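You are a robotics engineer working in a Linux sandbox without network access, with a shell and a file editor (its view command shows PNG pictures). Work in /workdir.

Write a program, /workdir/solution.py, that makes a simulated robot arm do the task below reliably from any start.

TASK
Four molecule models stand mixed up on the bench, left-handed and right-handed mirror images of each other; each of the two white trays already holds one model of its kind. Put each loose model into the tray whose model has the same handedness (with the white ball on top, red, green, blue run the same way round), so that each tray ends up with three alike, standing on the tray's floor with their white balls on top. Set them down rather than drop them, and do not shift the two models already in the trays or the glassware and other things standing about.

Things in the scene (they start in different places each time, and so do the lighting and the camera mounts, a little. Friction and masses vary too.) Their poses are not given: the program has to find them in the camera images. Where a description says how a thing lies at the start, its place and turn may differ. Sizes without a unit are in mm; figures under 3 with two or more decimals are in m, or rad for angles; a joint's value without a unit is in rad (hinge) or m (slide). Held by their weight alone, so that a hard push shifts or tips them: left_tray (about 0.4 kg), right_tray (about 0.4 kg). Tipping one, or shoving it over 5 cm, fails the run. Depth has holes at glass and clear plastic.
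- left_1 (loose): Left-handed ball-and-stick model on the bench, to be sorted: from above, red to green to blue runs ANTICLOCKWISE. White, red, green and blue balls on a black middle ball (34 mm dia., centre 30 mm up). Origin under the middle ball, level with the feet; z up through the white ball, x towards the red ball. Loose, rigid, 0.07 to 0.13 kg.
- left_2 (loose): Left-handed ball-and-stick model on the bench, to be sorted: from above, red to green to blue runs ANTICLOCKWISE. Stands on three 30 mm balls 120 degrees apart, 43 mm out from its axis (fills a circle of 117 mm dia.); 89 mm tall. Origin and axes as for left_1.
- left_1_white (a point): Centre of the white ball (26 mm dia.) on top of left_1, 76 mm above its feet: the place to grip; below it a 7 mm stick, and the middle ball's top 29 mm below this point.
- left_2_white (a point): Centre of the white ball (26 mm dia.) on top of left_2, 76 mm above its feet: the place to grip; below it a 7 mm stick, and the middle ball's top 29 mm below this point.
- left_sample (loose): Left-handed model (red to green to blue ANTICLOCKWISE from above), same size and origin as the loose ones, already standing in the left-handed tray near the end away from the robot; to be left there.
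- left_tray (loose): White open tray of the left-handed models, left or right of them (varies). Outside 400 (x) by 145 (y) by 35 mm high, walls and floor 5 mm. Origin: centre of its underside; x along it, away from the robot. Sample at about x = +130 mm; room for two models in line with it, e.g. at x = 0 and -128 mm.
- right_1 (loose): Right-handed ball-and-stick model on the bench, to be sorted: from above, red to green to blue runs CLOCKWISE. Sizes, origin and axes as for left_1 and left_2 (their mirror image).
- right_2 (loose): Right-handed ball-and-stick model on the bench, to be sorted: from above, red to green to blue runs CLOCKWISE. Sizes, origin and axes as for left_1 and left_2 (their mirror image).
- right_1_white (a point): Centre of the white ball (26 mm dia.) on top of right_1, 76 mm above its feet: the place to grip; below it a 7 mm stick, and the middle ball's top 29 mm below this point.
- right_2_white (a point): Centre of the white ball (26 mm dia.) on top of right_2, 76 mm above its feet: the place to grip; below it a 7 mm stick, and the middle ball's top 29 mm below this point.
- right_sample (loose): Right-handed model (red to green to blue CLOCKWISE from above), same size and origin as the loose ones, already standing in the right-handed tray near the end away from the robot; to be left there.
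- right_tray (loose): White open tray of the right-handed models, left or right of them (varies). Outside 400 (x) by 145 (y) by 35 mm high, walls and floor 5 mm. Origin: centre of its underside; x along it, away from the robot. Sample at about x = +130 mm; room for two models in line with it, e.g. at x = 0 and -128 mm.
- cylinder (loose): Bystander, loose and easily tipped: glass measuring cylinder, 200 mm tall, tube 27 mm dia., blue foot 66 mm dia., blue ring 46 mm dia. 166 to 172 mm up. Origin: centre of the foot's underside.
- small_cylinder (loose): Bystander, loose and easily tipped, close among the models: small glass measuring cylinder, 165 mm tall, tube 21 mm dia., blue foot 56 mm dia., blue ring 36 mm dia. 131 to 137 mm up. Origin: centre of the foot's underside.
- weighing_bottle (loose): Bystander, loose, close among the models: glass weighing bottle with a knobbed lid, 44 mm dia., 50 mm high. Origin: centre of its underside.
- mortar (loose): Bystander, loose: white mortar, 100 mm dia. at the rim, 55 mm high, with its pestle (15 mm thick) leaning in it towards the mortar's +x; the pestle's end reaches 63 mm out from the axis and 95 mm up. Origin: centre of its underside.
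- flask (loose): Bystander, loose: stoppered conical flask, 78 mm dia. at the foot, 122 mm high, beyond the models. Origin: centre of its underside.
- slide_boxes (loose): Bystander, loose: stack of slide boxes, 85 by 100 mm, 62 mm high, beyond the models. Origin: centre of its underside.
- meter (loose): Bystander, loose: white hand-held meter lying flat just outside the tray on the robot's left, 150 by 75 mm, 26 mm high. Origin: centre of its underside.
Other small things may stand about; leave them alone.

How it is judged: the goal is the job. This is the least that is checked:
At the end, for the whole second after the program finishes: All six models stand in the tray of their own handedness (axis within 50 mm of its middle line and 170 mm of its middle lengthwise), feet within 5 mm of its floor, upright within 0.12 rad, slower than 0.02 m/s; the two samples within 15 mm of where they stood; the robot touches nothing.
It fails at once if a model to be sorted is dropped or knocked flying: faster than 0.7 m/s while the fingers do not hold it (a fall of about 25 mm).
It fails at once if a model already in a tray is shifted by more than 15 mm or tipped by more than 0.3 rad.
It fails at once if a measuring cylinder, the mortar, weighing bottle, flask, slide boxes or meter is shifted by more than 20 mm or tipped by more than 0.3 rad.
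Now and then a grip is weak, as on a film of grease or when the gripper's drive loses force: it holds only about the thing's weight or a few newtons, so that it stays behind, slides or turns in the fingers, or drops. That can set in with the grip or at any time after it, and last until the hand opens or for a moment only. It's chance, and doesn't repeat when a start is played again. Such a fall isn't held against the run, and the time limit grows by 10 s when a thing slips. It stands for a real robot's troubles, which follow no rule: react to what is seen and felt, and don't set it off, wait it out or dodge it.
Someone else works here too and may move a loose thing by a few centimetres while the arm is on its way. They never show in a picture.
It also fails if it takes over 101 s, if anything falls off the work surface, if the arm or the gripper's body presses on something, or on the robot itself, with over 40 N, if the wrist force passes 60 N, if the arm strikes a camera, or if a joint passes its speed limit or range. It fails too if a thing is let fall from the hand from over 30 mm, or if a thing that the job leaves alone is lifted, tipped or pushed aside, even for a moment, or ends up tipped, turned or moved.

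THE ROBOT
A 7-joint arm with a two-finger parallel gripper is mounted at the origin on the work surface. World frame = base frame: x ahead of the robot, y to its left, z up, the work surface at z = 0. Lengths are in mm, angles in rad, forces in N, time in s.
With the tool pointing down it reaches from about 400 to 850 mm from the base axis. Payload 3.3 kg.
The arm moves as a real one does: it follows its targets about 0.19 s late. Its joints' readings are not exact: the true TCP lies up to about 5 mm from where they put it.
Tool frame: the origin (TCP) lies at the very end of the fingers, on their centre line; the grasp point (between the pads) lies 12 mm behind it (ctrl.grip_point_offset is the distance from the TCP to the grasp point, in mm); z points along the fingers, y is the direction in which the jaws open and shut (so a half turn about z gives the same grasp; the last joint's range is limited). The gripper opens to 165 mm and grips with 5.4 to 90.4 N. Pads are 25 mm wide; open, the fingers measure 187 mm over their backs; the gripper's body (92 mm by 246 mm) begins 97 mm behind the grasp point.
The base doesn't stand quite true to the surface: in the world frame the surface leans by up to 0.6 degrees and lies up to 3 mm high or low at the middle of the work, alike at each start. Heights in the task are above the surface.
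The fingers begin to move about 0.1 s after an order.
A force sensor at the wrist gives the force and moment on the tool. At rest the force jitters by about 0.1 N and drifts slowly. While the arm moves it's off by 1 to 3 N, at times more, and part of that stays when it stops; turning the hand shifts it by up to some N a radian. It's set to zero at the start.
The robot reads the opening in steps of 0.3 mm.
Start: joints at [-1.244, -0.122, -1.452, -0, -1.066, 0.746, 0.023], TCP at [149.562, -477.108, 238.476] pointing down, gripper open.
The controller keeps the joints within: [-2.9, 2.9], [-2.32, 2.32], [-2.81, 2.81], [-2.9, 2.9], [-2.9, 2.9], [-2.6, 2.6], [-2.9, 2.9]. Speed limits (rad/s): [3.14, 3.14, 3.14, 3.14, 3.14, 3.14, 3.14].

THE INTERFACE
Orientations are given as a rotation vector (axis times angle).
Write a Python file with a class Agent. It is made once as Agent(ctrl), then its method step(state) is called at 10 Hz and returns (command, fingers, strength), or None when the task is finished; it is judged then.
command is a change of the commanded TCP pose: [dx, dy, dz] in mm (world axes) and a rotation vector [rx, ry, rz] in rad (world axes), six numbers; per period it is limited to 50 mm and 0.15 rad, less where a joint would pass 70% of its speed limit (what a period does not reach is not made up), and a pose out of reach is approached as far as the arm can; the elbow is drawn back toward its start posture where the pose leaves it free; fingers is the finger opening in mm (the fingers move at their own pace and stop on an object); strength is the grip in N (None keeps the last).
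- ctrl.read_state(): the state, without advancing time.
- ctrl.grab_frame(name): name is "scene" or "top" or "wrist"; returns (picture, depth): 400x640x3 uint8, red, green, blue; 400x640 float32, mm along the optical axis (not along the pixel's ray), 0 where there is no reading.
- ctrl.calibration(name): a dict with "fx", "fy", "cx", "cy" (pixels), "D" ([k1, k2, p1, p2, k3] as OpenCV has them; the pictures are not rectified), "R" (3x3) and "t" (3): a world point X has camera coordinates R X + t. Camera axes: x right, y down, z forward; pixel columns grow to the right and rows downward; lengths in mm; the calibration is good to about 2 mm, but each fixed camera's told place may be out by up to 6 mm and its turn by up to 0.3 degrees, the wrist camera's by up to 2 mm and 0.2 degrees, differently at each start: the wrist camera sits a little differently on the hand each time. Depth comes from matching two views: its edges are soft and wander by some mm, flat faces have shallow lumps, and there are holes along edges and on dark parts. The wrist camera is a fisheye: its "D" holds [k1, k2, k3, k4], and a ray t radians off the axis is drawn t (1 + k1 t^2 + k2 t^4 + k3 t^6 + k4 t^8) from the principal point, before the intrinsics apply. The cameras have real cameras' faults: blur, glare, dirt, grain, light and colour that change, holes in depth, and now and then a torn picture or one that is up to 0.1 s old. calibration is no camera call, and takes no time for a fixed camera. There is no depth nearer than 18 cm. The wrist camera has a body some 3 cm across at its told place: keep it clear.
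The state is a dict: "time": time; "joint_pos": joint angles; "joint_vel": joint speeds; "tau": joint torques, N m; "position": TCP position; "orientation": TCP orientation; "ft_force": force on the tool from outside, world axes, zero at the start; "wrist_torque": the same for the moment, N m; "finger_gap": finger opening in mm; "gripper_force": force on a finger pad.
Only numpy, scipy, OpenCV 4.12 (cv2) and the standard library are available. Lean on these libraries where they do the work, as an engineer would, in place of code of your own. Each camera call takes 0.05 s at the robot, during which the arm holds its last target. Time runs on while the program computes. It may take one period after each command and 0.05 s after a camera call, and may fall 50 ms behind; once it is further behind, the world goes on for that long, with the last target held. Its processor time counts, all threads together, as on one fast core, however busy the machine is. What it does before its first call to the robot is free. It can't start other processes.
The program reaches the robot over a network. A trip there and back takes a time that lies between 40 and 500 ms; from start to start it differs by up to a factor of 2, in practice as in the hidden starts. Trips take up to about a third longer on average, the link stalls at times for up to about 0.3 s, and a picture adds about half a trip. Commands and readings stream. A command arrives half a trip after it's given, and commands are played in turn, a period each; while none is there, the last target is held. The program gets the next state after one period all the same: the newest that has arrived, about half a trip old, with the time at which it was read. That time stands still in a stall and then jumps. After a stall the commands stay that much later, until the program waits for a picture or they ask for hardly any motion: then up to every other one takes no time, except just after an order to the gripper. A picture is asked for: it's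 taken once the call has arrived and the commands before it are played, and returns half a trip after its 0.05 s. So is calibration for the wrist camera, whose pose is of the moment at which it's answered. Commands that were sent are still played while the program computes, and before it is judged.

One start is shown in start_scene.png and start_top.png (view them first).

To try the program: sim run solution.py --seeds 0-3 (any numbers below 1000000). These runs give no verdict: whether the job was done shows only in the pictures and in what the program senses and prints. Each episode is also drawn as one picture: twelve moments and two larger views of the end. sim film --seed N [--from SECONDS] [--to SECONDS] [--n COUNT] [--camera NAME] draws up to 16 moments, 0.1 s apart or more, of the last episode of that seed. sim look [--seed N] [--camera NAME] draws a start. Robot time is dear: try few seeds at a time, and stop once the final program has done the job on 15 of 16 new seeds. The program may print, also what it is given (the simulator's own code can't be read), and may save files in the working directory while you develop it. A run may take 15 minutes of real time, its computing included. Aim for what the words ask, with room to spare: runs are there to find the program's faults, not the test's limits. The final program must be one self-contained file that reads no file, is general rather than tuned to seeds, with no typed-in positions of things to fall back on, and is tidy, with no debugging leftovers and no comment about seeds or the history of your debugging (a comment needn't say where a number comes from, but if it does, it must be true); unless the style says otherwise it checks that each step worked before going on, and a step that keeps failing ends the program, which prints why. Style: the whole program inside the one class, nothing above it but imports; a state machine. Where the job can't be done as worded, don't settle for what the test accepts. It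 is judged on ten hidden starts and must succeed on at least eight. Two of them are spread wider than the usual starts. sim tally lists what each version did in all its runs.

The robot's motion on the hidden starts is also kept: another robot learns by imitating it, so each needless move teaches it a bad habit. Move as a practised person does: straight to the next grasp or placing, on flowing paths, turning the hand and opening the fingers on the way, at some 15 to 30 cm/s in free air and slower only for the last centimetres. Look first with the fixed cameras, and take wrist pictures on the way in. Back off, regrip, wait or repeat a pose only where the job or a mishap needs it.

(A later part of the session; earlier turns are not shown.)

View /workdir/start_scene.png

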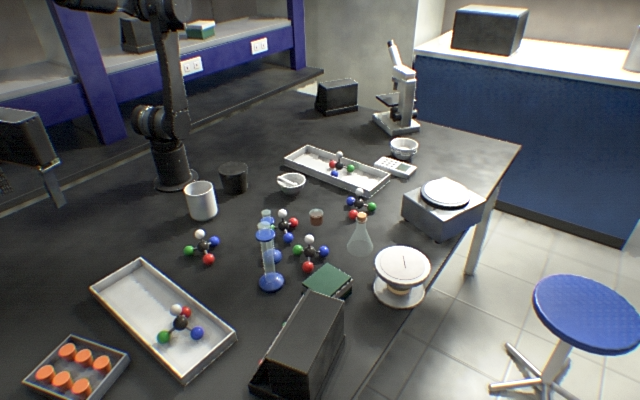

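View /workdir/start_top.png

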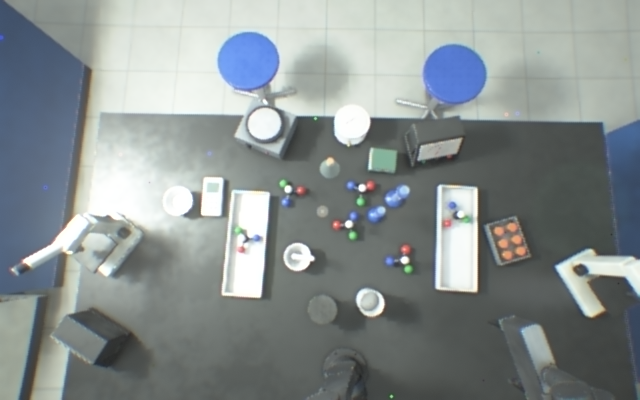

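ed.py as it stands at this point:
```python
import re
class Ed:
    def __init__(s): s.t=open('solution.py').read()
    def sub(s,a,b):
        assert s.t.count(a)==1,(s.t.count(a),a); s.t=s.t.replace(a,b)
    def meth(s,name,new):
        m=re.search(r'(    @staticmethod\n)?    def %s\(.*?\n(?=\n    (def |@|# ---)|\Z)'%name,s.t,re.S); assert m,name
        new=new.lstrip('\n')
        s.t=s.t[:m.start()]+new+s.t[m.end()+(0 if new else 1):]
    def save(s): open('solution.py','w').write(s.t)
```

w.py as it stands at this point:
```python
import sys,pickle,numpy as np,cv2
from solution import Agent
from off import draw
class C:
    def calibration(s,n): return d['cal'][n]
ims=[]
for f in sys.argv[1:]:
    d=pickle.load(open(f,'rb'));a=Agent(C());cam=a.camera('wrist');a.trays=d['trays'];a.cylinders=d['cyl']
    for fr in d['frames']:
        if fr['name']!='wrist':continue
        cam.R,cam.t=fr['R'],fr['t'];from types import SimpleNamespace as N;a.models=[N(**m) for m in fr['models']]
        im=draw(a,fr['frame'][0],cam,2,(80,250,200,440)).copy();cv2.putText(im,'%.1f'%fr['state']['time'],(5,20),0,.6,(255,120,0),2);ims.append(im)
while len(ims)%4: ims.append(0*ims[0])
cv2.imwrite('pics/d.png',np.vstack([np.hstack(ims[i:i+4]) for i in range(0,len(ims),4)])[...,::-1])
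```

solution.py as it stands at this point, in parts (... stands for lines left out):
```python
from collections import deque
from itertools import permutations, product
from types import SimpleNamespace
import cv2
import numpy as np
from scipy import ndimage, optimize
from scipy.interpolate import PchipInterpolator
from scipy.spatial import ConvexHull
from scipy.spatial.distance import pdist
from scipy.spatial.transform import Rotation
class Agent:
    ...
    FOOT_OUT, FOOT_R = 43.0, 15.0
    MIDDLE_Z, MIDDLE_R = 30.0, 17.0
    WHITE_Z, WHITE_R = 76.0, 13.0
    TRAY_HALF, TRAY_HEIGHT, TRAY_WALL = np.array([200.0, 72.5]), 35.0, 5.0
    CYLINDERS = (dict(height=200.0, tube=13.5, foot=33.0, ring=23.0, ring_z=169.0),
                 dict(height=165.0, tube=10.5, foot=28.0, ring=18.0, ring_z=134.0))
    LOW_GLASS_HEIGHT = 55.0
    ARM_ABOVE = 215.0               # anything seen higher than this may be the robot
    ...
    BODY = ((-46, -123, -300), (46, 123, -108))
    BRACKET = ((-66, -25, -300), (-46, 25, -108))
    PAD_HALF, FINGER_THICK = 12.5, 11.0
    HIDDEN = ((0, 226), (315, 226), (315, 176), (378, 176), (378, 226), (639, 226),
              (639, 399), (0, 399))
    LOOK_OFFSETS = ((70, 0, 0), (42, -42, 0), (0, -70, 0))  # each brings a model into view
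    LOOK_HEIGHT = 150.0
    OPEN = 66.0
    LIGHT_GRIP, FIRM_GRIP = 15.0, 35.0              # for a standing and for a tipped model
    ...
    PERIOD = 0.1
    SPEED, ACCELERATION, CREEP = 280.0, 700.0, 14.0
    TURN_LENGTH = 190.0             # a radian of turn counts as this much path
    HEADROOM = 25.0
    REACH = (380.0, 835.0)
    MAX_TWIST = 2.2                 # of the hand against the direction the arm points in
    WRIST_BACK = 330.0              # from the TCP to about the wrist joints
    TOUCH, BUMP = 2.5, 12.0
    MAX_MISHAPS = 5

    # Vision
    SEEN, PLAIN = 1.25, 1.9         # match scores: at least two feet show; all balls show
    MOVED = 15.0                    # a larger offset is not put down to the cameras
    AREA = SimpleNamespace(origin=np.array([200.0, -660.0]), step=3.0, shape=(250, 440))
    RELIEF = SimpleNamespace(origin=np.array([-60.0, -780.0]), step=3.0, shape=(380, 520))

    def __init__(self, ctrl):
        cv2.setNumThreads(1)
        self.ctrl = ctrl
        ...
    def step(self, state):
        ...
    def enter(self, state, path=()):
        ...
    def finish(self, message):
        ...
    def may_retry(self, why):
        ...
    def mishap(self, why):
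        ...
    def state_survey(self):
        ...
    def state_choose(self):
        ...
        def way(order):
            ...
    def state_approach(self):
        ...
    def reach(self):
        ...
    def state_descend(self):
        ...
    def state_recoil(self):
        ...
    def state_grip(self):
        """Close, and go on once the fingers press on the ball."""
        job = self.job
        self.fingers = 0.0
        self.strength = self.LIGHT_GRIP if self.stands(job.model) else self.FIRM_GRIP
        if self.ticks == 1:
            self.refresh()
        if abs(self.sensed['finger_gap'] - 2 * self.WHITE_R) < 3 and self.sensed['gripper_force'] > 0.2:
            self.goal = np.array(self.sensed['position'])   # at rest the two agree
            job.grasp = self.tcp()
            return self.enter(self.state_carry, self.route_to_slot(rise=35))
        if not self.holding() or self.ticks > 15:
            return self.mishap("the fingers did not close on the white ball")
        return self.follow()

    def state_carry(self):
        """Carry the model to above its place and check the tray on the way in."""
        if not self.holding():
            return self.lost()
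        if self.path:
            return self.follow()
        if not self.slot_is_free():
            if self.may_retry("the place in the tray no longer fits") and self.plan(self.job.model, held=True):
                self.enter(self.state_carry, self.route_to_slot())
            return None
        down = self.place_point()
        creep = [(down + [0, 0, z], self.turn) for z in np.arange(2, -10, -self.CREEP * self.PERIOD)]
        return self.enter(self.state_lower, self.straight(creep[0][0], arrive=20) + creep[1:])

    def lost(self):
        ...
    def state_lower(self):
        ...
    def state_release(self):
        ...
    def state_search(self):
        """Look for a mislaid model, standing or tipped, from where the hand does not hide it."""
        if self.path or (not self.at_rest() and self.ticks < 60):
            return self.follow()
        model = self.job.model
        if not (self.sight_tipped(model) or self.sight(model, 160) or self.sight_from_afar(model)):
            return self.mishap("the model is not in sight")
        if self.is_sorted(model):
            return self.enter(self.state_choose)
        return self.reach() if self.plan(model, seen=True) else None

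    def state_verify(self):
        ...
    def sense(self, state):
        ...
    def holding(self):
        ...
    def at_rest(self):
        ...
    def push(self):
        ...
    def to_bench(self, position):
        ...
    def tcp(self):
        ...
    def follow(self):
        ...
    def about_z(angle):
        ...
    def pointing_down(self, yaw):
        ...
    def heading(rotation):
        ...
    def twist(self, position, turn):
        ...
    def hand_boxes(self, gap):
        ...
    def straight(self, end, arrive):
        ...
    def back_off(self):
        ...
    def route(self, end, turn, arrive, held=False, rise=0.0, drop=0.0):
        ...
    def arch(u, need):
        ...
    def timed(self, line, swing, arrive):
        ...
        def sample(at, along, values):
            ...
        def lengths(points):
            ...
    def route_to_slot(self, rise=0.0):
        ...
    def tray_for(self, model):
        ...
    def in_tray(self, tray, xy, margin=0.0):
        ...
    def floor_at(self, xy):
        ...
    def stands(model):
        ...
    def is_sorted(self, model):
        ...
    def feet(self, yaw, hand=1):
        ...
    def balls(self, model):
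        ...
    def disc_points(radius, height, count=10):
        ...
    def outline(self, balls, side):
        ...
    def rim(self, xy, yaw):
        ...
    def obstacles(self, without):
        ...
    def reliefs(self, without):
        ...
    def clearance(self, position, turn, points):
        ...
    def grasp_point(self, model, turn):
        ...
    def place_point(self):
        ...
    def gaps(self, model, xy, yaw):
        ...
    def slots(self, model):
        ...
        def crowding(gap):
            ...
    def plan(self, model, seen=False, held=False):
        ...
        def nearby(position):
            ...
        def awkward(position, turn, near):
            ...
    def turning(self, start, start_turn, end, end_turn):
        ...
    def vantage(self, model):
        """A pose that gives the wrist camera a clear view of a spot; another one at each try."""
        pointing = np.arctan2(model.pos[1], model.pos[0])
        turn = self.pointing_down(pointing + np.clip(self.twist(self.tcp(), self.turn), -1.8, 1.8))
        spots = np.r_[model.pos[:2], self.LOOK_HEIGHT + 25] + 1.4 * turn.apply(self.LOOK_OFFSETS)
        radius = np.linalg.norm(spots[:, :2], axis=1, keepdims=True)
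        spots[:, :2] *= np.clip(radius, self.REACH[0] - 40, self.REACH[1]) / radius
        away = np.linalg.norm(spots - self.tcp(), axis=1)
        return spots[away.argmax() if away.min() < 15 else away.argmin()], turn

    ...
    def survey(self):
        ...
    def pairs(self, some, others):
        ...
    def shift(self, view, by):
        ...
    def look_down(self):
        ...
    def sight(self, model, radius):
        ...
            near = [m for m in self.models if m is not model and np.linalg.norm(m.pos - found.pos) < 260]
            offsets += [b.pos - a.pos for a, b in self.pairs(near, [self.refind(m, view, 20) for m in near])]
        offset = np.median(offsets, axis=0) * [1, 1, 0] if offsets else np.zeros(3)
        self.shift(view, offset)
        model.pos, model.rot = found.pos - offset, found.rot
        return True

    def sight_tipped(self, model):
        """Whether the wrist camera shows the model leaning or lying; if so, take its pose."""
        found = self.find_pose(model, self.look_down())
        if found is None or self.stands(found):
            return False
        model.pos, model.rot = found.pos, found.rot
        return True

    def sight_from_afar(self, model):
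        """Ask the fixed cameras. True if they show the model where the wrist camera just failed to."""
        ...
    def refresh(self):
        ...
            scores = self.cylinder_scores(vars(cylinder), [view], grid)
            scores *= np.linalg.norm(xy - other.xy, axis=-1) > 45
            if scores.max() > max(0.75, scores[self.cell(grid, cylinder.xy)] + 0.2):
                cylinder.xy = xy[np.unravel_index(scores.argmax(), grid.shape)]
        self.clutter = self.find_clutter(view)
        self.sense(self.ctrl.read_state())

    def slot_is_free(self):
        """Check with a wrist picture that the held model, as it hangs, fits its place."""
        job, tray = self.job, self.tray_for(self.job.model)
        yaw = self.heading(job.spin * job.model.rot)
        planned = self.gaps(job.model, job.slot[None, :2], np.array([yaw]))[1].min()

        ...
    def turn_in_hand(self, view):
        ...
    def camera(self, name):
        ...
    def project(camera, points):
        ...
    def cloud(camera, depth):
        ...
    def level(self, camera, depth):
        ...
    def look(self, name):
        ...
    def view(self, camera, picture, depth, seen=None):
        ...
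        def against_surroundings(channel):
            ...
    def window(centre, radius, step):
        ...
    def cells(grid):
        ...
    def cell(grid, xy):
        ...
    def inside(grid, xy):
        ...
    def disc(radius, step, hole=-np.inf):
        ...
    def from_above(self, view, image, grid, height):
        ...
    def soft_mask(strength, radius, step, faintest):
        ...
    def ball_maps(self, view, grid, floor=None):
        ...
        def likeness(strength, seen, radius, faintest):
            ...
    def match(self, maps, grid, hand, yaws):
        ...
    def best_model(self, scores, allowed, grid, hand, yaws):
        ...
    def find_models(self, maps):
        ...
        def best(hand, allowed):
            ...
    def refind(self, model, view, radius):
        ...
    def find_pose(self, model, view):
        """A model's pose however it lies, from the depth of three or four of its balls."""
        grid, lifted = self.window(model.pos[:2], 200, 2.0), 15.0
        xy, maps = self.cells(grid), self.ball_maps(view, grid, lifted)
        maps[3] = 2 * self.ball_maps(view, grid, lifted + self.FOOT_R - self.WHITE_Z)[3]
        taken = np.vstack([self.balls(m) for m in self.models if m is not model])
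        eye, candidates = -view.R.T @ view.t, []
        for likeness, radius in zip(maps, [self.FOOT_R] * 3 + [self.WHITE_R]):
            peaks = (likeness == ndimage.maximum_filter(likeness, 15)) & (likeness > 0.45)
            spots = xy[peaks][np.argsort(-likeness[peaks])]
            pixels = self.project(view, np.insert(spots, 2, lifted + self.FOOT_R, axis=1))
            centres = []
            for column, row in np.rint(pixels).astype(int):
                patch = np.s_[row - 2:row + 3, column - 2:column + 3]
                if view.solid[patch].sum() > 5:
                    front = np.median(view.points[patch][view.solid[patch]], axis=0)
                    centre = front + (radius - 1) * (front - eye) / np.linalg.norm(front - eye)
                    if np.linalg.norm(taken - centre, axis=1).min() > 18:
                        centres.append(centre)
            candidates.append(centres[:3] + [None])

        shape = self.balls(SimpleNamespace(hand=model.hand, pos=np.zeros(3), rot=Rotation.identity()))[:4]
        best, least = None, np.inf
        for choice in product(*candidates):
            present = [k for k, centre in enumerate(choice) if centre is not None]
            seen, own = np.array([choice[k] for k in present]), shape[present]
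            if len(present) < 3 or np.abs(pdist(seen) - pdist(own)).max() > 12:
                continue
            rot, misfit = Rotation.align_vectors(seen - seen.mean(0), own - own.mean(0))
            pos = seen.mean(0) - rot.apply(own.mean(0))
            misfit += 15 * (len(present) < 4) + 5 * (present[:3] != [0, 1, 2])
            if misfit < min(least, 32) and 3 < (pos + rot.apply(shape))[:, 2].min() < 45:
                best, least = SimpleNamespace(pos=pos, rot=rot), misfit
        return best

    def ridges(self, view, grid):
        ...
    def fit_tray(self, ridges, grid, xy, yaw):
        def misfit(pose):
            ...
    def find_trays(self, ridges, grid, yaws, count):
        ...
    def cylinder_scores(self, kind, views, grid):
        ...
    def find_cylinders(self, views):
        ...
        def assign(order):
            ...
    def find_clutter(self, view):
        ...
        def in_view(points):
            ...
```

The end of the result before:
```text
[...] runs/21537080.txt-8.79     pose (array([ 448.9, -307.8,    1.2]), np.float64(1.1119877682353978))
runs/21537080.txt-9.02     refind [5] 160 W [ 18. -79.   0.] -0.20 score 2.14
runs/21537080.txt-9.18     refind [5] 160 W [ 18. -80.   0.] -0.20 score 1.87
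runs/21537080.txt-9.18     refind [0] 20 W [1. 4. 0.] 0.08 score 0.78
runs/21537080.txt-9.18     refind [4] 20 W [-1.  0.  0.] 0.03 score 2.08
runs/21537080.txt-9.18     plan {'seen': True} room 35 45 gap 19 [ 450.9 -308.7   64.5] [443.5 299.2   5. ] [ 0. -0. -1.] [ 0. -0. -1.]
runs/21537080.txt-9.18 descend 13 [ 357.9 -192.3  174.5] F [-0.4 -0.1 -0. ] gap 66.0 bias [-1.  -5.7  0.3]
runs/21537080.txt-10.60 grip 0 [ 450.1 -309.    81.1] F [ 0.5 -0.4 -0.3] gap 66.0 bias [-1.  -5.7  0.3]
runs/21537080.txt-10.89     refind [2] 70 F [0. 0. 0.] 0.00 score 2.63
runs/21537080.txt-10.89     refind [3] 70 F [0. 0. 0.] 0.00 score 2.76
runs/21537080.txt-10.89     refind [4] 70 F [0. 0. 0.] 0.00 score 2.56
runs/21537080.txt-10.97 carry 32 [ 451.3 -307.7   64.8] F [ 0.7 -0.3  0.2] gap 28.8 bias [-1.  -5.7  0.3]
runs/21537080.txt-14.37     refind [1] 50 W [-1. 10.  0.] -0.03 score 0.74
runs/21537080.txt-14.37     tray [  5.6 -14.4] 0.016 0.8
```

```bash
cd /workdir; awk '$1>14 && $1<17' runs/21537080.txt; sed -i "s/if fr\['name'\]!='wrist':continue/if fr['name']!='wrist' or not 7<fr['state']['time']<15:continue/" w.py; python3 w.py runs/*.pkl
```

View /workdir/pics/d.png

```text
14.37     refind [1] 50 W [-1. 10.  0.] -0.03 score 0.74
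14.37     tray [  5.6 -14.4] 0.016 0.8
14.37     tray [ 2.8 -1. ] 0.003 4.5
14.37     plan {'held': True} room 36 47 gap 19 [ 451.3 -307.7   64.8] [457.4 312.6   5. ] [ 0. -0. -1.] [ 0. -0. -1.]
14.37 carry 5 [442.1 296.1 127.3] F [-0.1  0.6 -2.8] gap 25.1 bias [-1.  -5.6  0.3]
15.12     refind [1] 50 W [0. 7. 0.] 0.00 score 1.49
15.12     tray [-2.  -2.7] 0.000 4.9
15.12 lower 14 [456.9 311.1 121.1] F [-0.8  0.1 -1. ] gap 25.1 bias [-1.5 -4.4  0.3]
16.23 release 1 [457.  312.9  68.2] F [-0.6  0.1  3.2] gap 25.1 bias [-1.5 -4.4  0.3]
16.52     refind [2] 70 F [0. 0. 0.] 0.03 score 2.64
16.52     refind [3] 70 F [ 0. -2.  0.] 0.00 score 2.75
16.52     refind [4] 70 F [ 1. -1.  0.] 0.03 score 2.55
16.61 choose 0 [457.7 313.5  66.3] F [ 0.2  0.3 -0.4] gap 59.9 bias [-1.5 -4.4  0.3]
16.61     plan {} room 22 38 gap 19 [479.   -6.   64.5] [554. 334.   5.] [ 0. -0. -1.] [ 0. -0. -1.]
16.61 approach 18 [457.7 313.5  66.3] F [ 0.2  0.3 -0.4] gap 59.9 bias [-1.5 -4.4  0.3]
```

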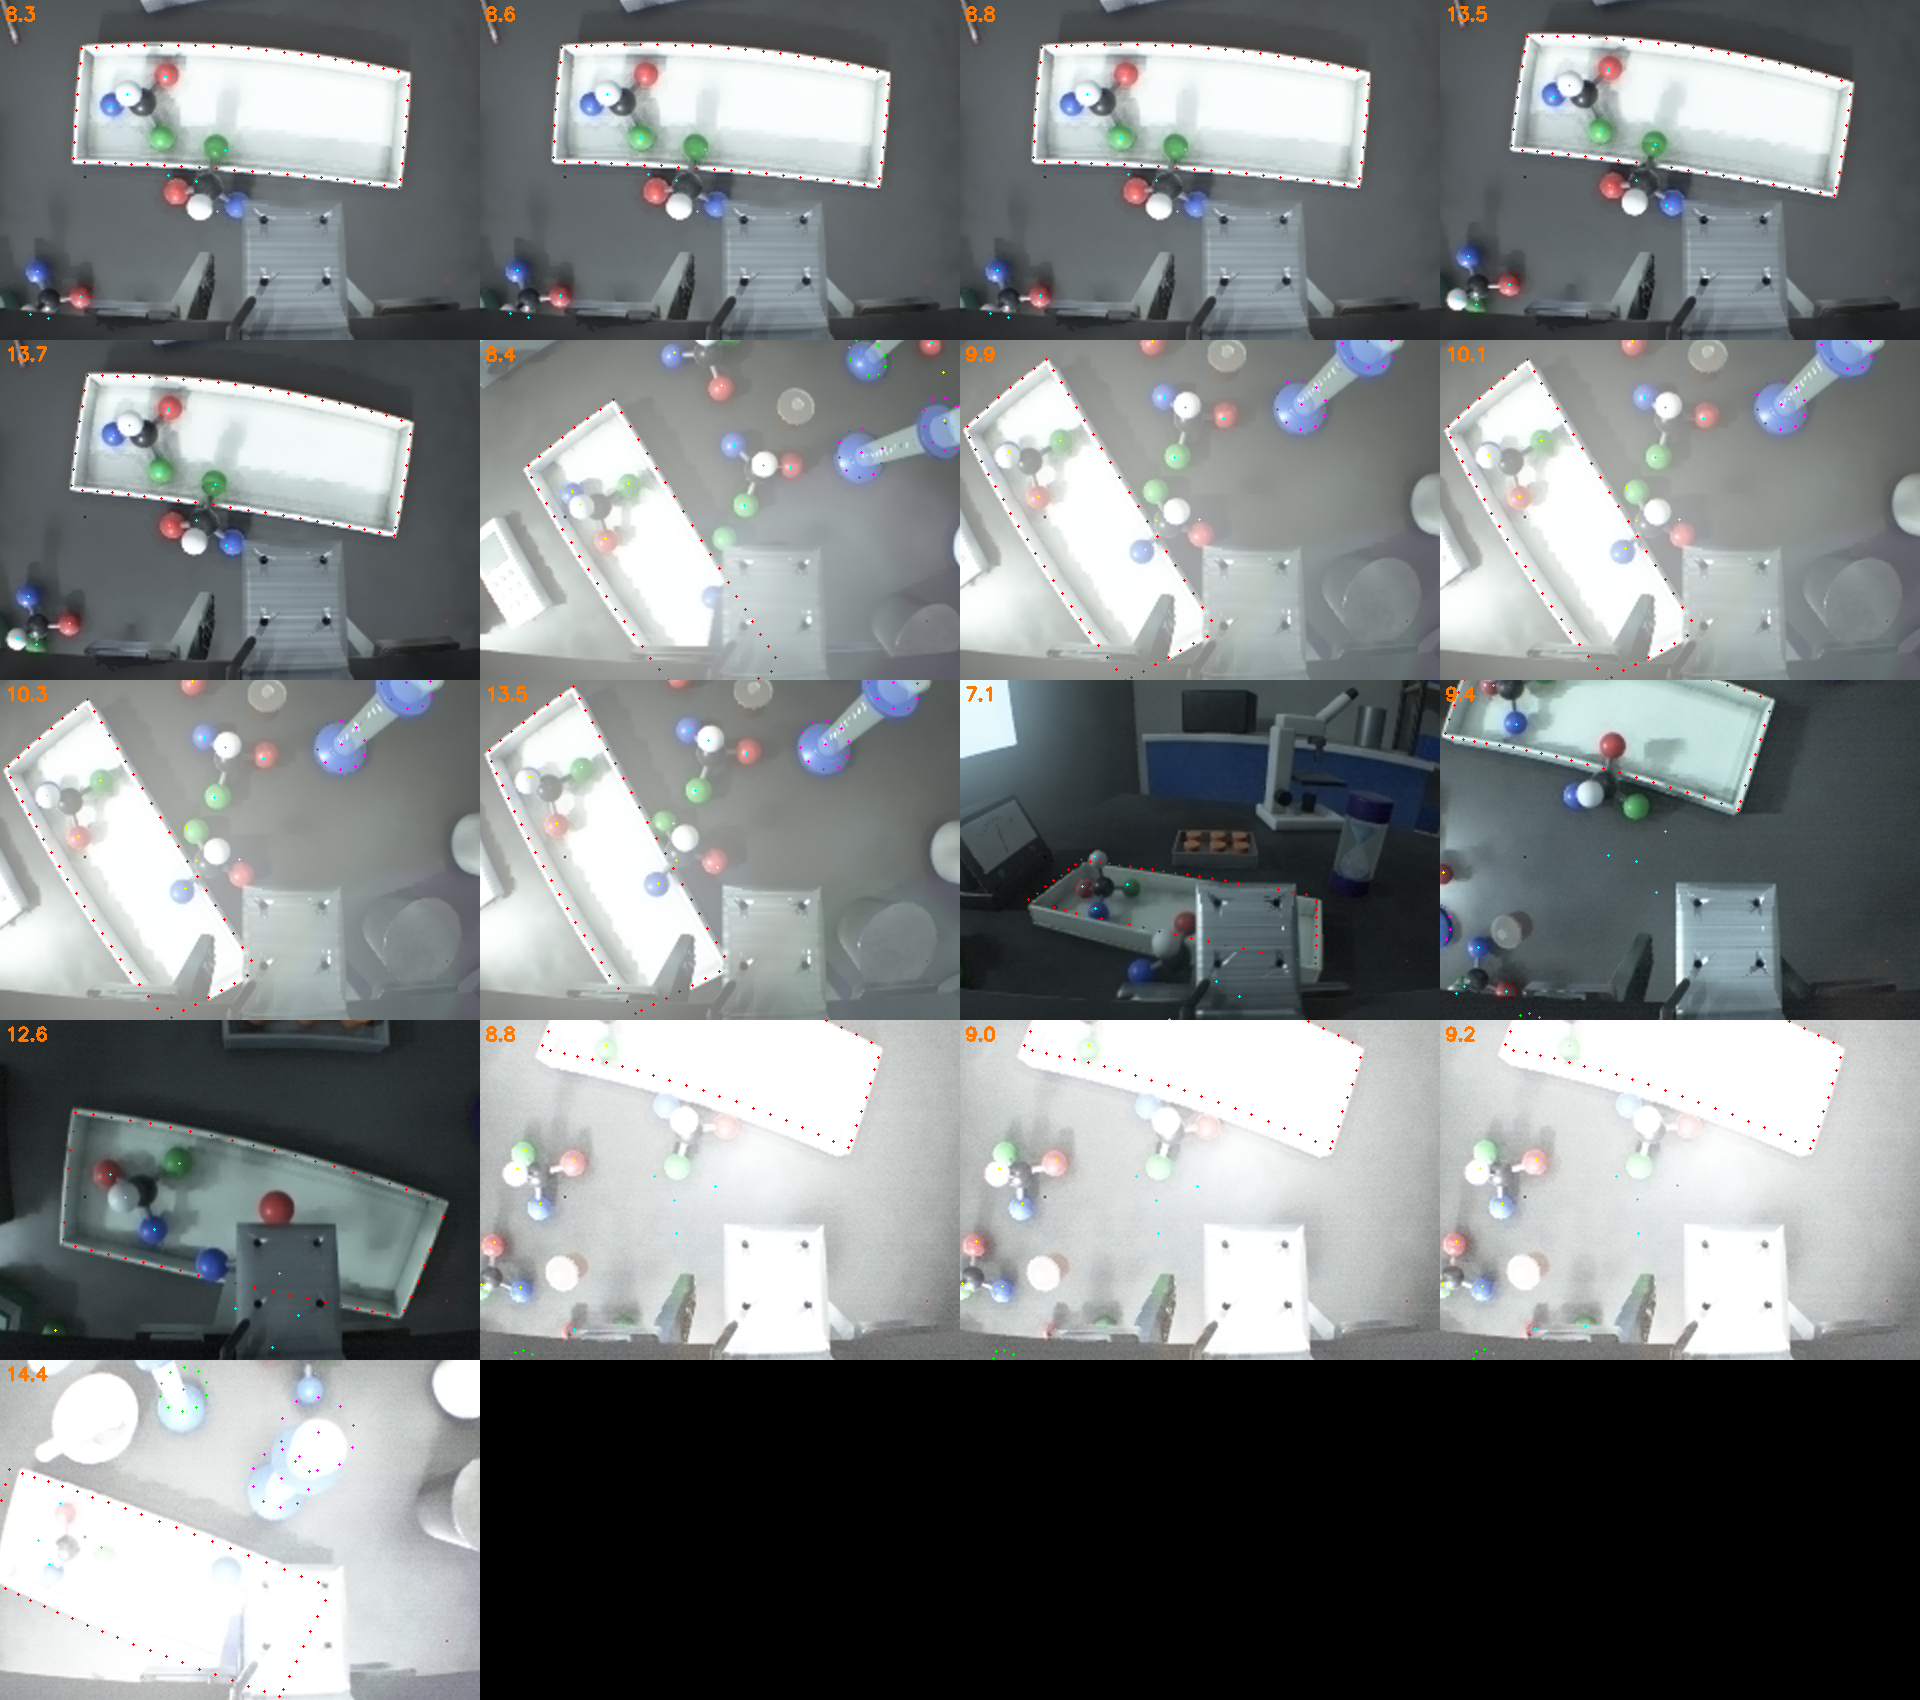

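```bash
cd /workdir; cat > pose.py <<'E'
import sys,pickle,glob,numpy as np,cv2,time,solution,itertools
from solution import Agent
from types import SimpleNamespace as N
np.set_printoptions(precision=0,suppress=True,linewidth=170)
class C:
    def calibration(s,n): return d['cal'][n]
def pr(*c):
    if '-v' in sys.argv: print('     ',[[str(x) for x in k[:-1]] for k in c])
    return itertools.product(*c)
solution.product=pr
for f in [x for x in sys.argv[1:] if x!='-v']:
    d=pickle.load(open(f,'rb'));a=Agent(C());cam=a.camera('wrist');a.trays=d['trays'];print(f)
    for fr in d['frames']:
        if fr['name']!='wrist' or fr['at']!='state_search':continue
        cam.R,cam.t=fr['R'],fr['t'];a.models=[N(**m) for m in fr['models']]
        seen=np.ones((400,640),np.uint8);cv2.fillPoly(seen,[np.array(a.HIDDEN,np.int32)],0)
        v=a.view(cam,*fr['frame'],seen);m=max(a.models,key=lambda m:m.mishaps);t=time.time();r=a.find_pose(m,v)
        if r: r.hand=m.hand
        print('%.1f'%fr['state']['time'],r and (str(r.pos),str(a.balls(r)[3]),round(np.degrees(np.arccos(r.rot.as_matrix()[2,2]))),round(float(getattr(r,'misfit',0)),1)),'%.2f'%(time.time()-t))
E
python3 pose.py -v runs/*.pkl
```

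```text
runs/21529004.pkl
      [['[ 496. -311.   16.]'], ['[ 450. -369.   39.]'], [], ['[ 485. -374.   -6.]', '[ 519. -428.   -6.]', '[ 575. -376.   -5.]']]
8.3 None 0.04
      [['[ 495. -310.   16.]'], ['[ 450. -368.   40.]'], [], ['[ 484. -374.   -6.]', '[ 521. -427.   -5.]', '[ 606. -462.   -4.]']]
8.6 None 0.04
      [['[ 495. -310.   16.]'], ['[ 450. -368.   40.]'], [], ['[ 520. -427.   -5.]', '[ 485. -374.   -6.]', '[ 606. -462.   -5.]']]
8.8 None 0.04
      [['[ 495. -311.   16.]'], ['[ 448. -367.   40.]'], [], ['[ 484. -373.   -6.]', '[ 610. -454.   -4.]', '[ 518. -485.    9.]']]
13.5 None 0.04
      [['[ 495. -311.   16.]'], ['[ 448. -369.   40.]'], [], ['[ 483. -375.   -5.]', '[ 611. -456.   -4.]', '[ 440. -465.   -6.]']]
13.7 None 0.04
      [['[ 489. -304.   16.]'], ['[ 450. -364.   40.]'], [], ['[ 609. -458.   -4.]', '[ 483. -369.   -6.]', '[ 439. -464.   -7.]']]
16.9 None 0.04
      [['[ 492. -304.   16.]'], ['[ 449. -363.   40.]'], [], ['[ 611. -457.   -4.]', '[ 483. -371.   -6.]', '[ 441. -466.   -6.]']]
17.1 None 0.04
      [['[ 489. -303.   17.]'], ['[ 450. -363.   40.]'], [], ['[ 610. -458.   -5.]', '[ 481. -372.   -6.]', '[ 519. -429.   -5.]']]
20.5 None 0.04
      [['[ 491. -305.   16.]'], ['[ 449. -362.   40.]'], [], ['[ 609. -458.   -4.]', '[ 483. -369.   -6.]', '[ 522. -428.   -6.]']]
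20.7 None 0.04
      [['[ 488. -303.   17.]'], ['[ 449. -363.   39.]'], [], ['[ 612. -458.   -4.]', '[ 437. -464.   -7.]', '[ 485. -364.   -6.]']]
23.9 None 0.04
      [['[ 488. -302.   16.]'], ['[ 448. -362.   40.]'], [], ['[ 437. -463.   -6.]', '[ 607. -457.   -4.]', '[ 485. -371.   -7.]']]
24.1 None 0.04
runs/21531131.pkl
      [[], ['[484. 249.  14.]'], ['[493.  45.   6.]', '[458.  46.   4.]'], ['[445. 237.  79.]', '[672. 366.  -6.]', '[589. 358.  -6.]']]
9.9 None 0.04
      [[], ['[480. 249.  15.]'], ['[491.  47.   7.]', '[458.  46.   5.]'], ['[445. 238.  80.]', '[274.  78.  80.]', '[585. 358.  -5.]']]
10.1 None 0.04
      [[], ['[484. 250.  15.]'], ['[491.  47.   8.]', '[458.  46.   6.]'], ['[446. 236.  80.]', '[589. 359.  -5.]', '[274.  78.  80.]']]
10.3 None 0.04
      [['[418. 231.  15.]'], ['[491. 257.  15.]'], ['[431. 296.  40.]', '[489.  47.   8.]', '[458.  48.   7.]'], ['[457. 242.  81.]', '[664. 357.  -5.]', '[585. 359.  -5.]']]
13.5 ('[445. 267.  10.]', '[456. 240.  80.]', 23, 0.0) 0.04
runs/21536954.pkl
      [['[ 442. -325.   41.]'], ['[ 398. -271.   16.]'], ['[ 479. -257.   16.]'], ['[ 435. -262.   82.]', '[ 593. -366.   -2.]', '[ 427. -343.   -5.]']]
9.4 ('[ 441. -290.   11.]', '[ 435. -262.   81.]', 22, 0.0) 0.04
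runs/21537080.pkl
      [['[ 410. -327.   15.]'], ['[ 451. -265.   15.]'], [], ['[ 448. -306.   77.]', '[616.  -6.  -4.]', '[ 488. -326.   18.]']]
8.8 ('[ 449. -308.    1.]', '[ 448. -307.   77.]', 1, 0.0) 0.04
      [['[ 412. -327.   15.]'], ['[ 451. -265.   15.]'], [], ['[ 616. -419.   47.]', '[ 448. -307.   77.]', '[616.  -6.  -2.]']]
9.0 ('[ 450. -307.    1.]', '[ 448. -307.   77.]', 2, 0.0) 0.04
      [['[ 415. -330.   16.]'], ['[ 450. -268.   15.]'], [], ['[ 447. -307.   77.]', '[617.  -8.   0.]', '[ 591. -355.    2.]']]
9.2 ('[ 452. -310.    2.]', '[ 447. -307.   78.]', 4, 0.0) 0.03
```

```bash
cd /workdir; cat > e3.py <<'E'
from ed import Ed
e=Ed()
e.sub("if np.linalg.norm(taken - centre, axis=1).min() > 18:","if centre[2] > radius / 2 and np.linalg.norm(taken - centre, axis=1).min() > 18:")
e.sub("centres[:3] + [None]","centres[:5] + [None]")
e.sub("+ 1.4 * turn.apply","+ 1.8 * turn.apply")
e.meth('sight_tipped','')
e.sub('''        if not (self.sight_tipped(model) or self.sight(model, 160) or self.sight_from_afar(model)):
            return self.mishap("the model is not in sight")
''','''        found = self.find_pose(model, self.look_down())
        if found is not None:
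            model.pos, model.rot = found.pos, found.rot
        else:   # colour alone can take a leaning model for a standing one: another view first
            there = self.sight_from_afar(model)
            if model.mishaps < 2 or not (self.sight(model, 160) or there):
                return self.mishap("the model is not in sight")
''')
e.sub('''        if not self.holding() or self.ticks > 15:''','''        if not self.holding() or self.ticks > 12:''')
e.sub("if not self.slot_is_free():","if not (self.slot_is_free() or self.slot_is_free(confirming=True)):")
e.meth('slot_is_free','''
    def slot_is_free(self, confirming=False):
        """Check with a wrist picture that the held model, as it hangs, fits its place.

        A large change fails the check at first; it is taken as real only when `confirming`.
        """
        def gap():
            yaw = self.heading(job.spin * job.model.rot)
            return self.gaps(job.model, job.slot[None, :2], np.array([yaw]))[1].min()

        job, tray = self.job, self.tray_for(self.job.model)
        planned, height = gap(), self.bias[2]
        view = self.look_down()
        self.bias[2] = height   # taken on the way down, the picture's height holds only for itself

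        turned = self.turn_in_hand(view)
        inmates = [m for m in self.models if m is not job.model and self.in_tray(tray, m.pos[:2])]
        seen = [(m, f) for m in inmates if (f := self.refind(m, view, 50)).score > self.SEEN]
        grid = self.window(tray.xy, 270, 3.0)
        ridges = self.ridges(view, grid)
        walls = self.fit_tray(ridges, grid, tray.xy, tray.yaw)
        if walls.score < self.WALLS_SEEN:
            walls = self.find_trays(ridges, grid, tray.yaw + np.linspace(-0.2, 0.2, 11), 1)[0]

        offsets = [f.pos - m.pos for m, f in seen]
        offsets += [np.r_[walls.xy - tray.xy, 0]] if walls.score > self.WALLS_SEEN else []
        small = [o for o in offsets if np.linalg.norm(o) < self.MOVED]
        if (turned or len(small) < len(offsets)) and not confirming:
            return False

        offset = np.mean(small, axis=0) * [1, 1, 0] if small else np.zeros(3)
        self.shift(view, offset / 2)    # the slanting view is no better than what was known
        job.model.rot = job.model.rot * self.about_z(turned)
        if walls.score > self.WALLS_SEEN and not small:
            tray.xy, tray.yaw = walls.xy, walls.yaw
        for model, found in seen:
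            if np.linalg.norm(found.pos - offset - model.pos) < self.MOVED or found.score > self.PLAIN:
                model.pos, model.rot = found.pos - offset, found.rot
        return gap() > min(7, planned - 3)
''')
e.sub("    MOVED = 15.0 ","    WALLS_SEEN = 3.0                # a tray's score with much of its rim showing\n    MOVED = 15.0 ")
e.save()
t=open('inj.txt').read()
t=t.replace("return s.route(j.grasp+[0,0,45],j.turn*Rotation.from_rotvec([0,-1.15,0]),40,held=True,rise=50)","return s.route(j.grasp+[0,0,5]+s.flat.apply([55,0,0]),s.flat*Rotation.from_rotvec([0,-1.0,0]),40,held=True,rise=50)")
t+='''    def reach(s):
        if MODE=='side' and s.n==0:
            j=s.job; s.flat=j.turn; j.turn=j.turn*Rotation.from_rotvec([0,.8,0]); j.grasp=s.grasp_point(j.model,j.turn)
        super().reach()
    def slot_is_free(s,**k): return super().slot_is_free(**k)
'''
t=t.replace("s.dropping<12","s.dropping<14")
open('inj.txt','w').write(t)
E
python3 e3.py; python3 pose.py runs/21529004.pkl runs/21531131.pkl;  mv runs/* old
for m in wall side; do (cat solution.py wrap.txt inj.txt; echo "MODE='$m'") > dev_$m.py; done; sim run dev_wall.py --seeds 3;  sim run dev_side.py --seeds 3;sim run dev_side.py --seeds 5; grep -v " F \[.*score" runs/*.txt | grep -A12 " search"
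```

```text
runs/21529004.pkl
8.3 None 0.05
8.6 None 0.04
8.8 None 0.04
13.5 None 0.04
13.7 None 0.04
16.9 None 0.04
17.1 None 0.04
20.5 None 0.04
20.7 None 0.04
23.9 None 0.04
24.1 None 0.04
runs/21531131.pkl
9.9 None 0.04
10.1 None 0.04
10.3 None 0.04
13.5 ('[445. 267.  10.]', '[456. 240.  80.]', 23, 0.0) 0.04
seed 3: ran (19.93 s, 1.55 s of it while the program computed)
  peaks (forces smoothed over 0.04 s; joint_speed as a share of its limit): {'wrist_N': 3.27, 'joint_speed': 0.19}
  printed:
    6.9 s: the model slipped from the fingers; trying again.
    8.9 s: the model is not in sight; trying again.
    11.5 s: the model is not in sight; trying again.
    13.9 s: the model is not in sight; trying again.
    16.2 s: the model is not in sight; trying again.
    Giving up after 5 retries with one model: the model is not in sight.
    runs/21586922
seed 3 drawn, picture: /workdir/pics/film_26_3.png
1 run
seed 3: ran (41.21 s, 1.64 s of it while the program computed)
  peaks (forces smoothed over 0.04 s; joint_speed as a share of its limit): {'wrist_N': 14.55, 'joint_speed': 0.7}; upsets: ['left_1 was moved 25 mm at 27.7 s']
  printed:
    8.4 s: the model slipped from the fingers; trying again.
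    28.4 MOVED [  0.   0.   0.   0.   0.   0.   0.   0.   0.   0.   0.   0.   0.   0. -13.  21.]
    Done at 39.7 s: three alike in each tray.
    runs/21592950
seed 3 drawn, picture: /workdir/pics/film_27_3.png
1 run
seed 5: stopped at 12.02 s: the arm or the gripper's body pressed on something with over 40 N (gripper body/arm wrist3 on pen_holder_cup_near4_c0) (12.02 s, 0.84 s of it while the program computed)
  peaks (forces smoothed over 0.04 s; joint_speed as a share of its limit): {'wrist_N': 40.72, 'joint_speed': 0.67}
  printed:
    8.2 s: the model slipped from the fingers; trying again.
seed 5 drawn, picture: /workdir/pics/film_28_5.png
1 run
runs/21586922.txt:6.94 search 10 [ 461.4 -331.7  132.1] F [-0.3  0.  -0.2] gap 1.3 bias [ 5.3  3.5 -1.5]
runs/21586922.txt:8.46     pose None
runs/21586922.txt:8.94 search 9 [ 378.3 -264.6  174.2] F [-0.  -0.2 -0.6] gap 66.0 bias [ 5.3  3.5 -1.6]
runs/21586922.txt:10.30     pose None
runs/21586922.txt:11.05     refind [4] 160 W [-37. -34.   5.] 2.27 score 1.21
runs/21586922.txt:11.34     refind [4] 160 W [-37. -34.   5.] 2.27 score 1.21
runs/21586922.txt:11.54     refind [4] 160 W [-37. -34.   5.] 2.27 score 1.22
runs/21586922.txt:11.54 search 7 [ 449.7 -206.2  174.1] F [-0.3 -0.4 -0.4] gap 66.0 bias [ 5.3  3.5 -1.5]
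runs/21586922.txt:12.74     pose None
runs/21586922.txt:13.47     refind [4] 160 W [-38. -34.   5.] 2.27 score 1.20
runs/21586922.txt:13.66     refind [4] 160 W [-38. -34.   5.] 2.27 score 1.20
runs/21586922.txt:13.86     refind [4] 160 W [-38. -34.   5.] 2.27 score 1.19
runs/21586922.txt:13.86 search 7 [ 474.  -206.2  174.4] F [-0.2 -0.2 -0.5] gap 66.0 bias [ 5.3  3.5 -1.8]
runs/21586922.txt:15.06     pose None
runs/21586922.txt:15.78     refind [4] 160 W [-39. -33.   5.] 2.27 score 1.13
runs/21586922.txt:15.98     refind [4] 160 W [-39. -33.   5.] 2.27 score 1.14
runs/21586922.txt:16.17     refind [4] 160 W [-39. -33.   5.] 2.27 score 1.13
runs/21586922.txt:16.17 search 7 [ 500.1 -211.7  174.2] F [-0.1 -0.3 -0.4] gap 66.0 bias [ 5.3  3.5 -1.8]
runs/21586922.txt:17.36     pose None
runs/21586922.txt:18.08     refind [4] 160 W [-40. -33.   5.] 2.27 score 1.05
runs/21586922.txt:18.29     refind [4] 160 W [-40. -33.   5.] 2.27 score 1.05
runs/21586922.txt:18.47     refind [4] 160 W [-40. -33.   5.] 2.27 score 1.05
runs/21586922.txt:18.47  0 [ 525.6 -223.1  174.5] F [ 0.1  0.  -0.2] gap 66.0 bias [ 5.3  3.5 -2.2]
runs/21592950.txt:0.00     tray [-2.5 -1.4] 0.006 6.6
runs/21592950.txt:0.00     tray [ 0.8 -0.1] 0.016 6.5
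runs/21592950.txt:1.07 choose 0 [ 152.4 -476.2  236.8] F [-0.2 -0.1  0.1] gap 165.3 bias [-0.8  1.5  0.5]
runs/21592950.txt:1.07     plan {} room 81 52 gap 19 [ 510.  -227.    64.5] [ 417.8 -427.6    5. ] [ 0. -0. -1.] [-0. -0. -1.]
runs/21592950.txt:1.07 approach 18 [ 152.4 -476.2  236.8] F [-0.2 -0.1  0.1] gap 165.3 bias [-0.8  1.5  0.5]
runs/21592950.txt:3.08     refind [4] 75 W [7. 3. 0.] 0.00 score 2.39
runs/21592950.txt:3.28     refind [4] 75 W [7. 2. 0.] 0.00 score 2.13
--
runs/21592950.txt:8.38 search 16 [ 487.3 -169.8   75.1] F [-0.2 -0.3 -0.6] gap 6.3 bias [ 5.3  3.5 -1.5]
runs/21592950.txt:10.66     pose (array([ 539.3, -194.8,   41.9]), np.float64(111.96740546112792))
runs/21592950.txt:10.66     plan {'seen': True} room 38 20 gap 19 [ 476.5 -184.9   11.9] [ 317.2 -406.2    5. ] [ 0.6  0.1 -0.8] [ 0.2  0.9 -0.3]
runs/21592950.txt:10.66 descend 19 [ 390.1 -124.5  172.7] F [-0.3 -0.2 -0.6] gap 66.0 bias [ 5.3  3.5 -1. ]
runs/21592950.txt:12.64 grip 0 [ 469.1 -182.7   38.9] F [ 0.1 -1.1 -0.8] gap 66.0 bias [ 5.3  3.5 -1. ]
runs/21592950.txt:13.21 carry 25 [ 472.8 -182.8   14.2] F [-1.1  0.2  1.8] gap 24.3 bias [ 5.3  3.5 -1. ]
runs/21592950.txt:15.92     refind [0] 50 W [-3. -3.  0.] 0.00 score 2.01
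runs/21592950.txt:15.92     tray [-4.5 11.7] 0.018 2.3
runs/21592950.txt:15.92     tray [-1.5  2.7] 0.017 2.3
runs/21592950.txt:15.92 lower 14 [ 327.5 -402.4  129.7] F [-0.8 -0.7 -3.1] gap 23.2 bias [ 3.8  2.  -1. ]
runs/21592950.txt:16.97 release 1 [ 320.9 -404.8   78.6] F [-0.3 -0.7  1.8] gap 23.2 bias [ 3.8  2.  -1. ]
runs/21592950.txt:17.36 choose 0 [ 321.  -405.5   75.2] F [ 0.2 -0.4 -0.1] gap 58.9 bias [ 3.8  2.  -1. ]
runs/21592950.txt:17.36     plan {} room 44 38 gap 19 [ 667.  -151.    64.5] [ 417.8 -427.6    5. ] [ 0. -0. -1.] [ 0. -0. -1.]
```

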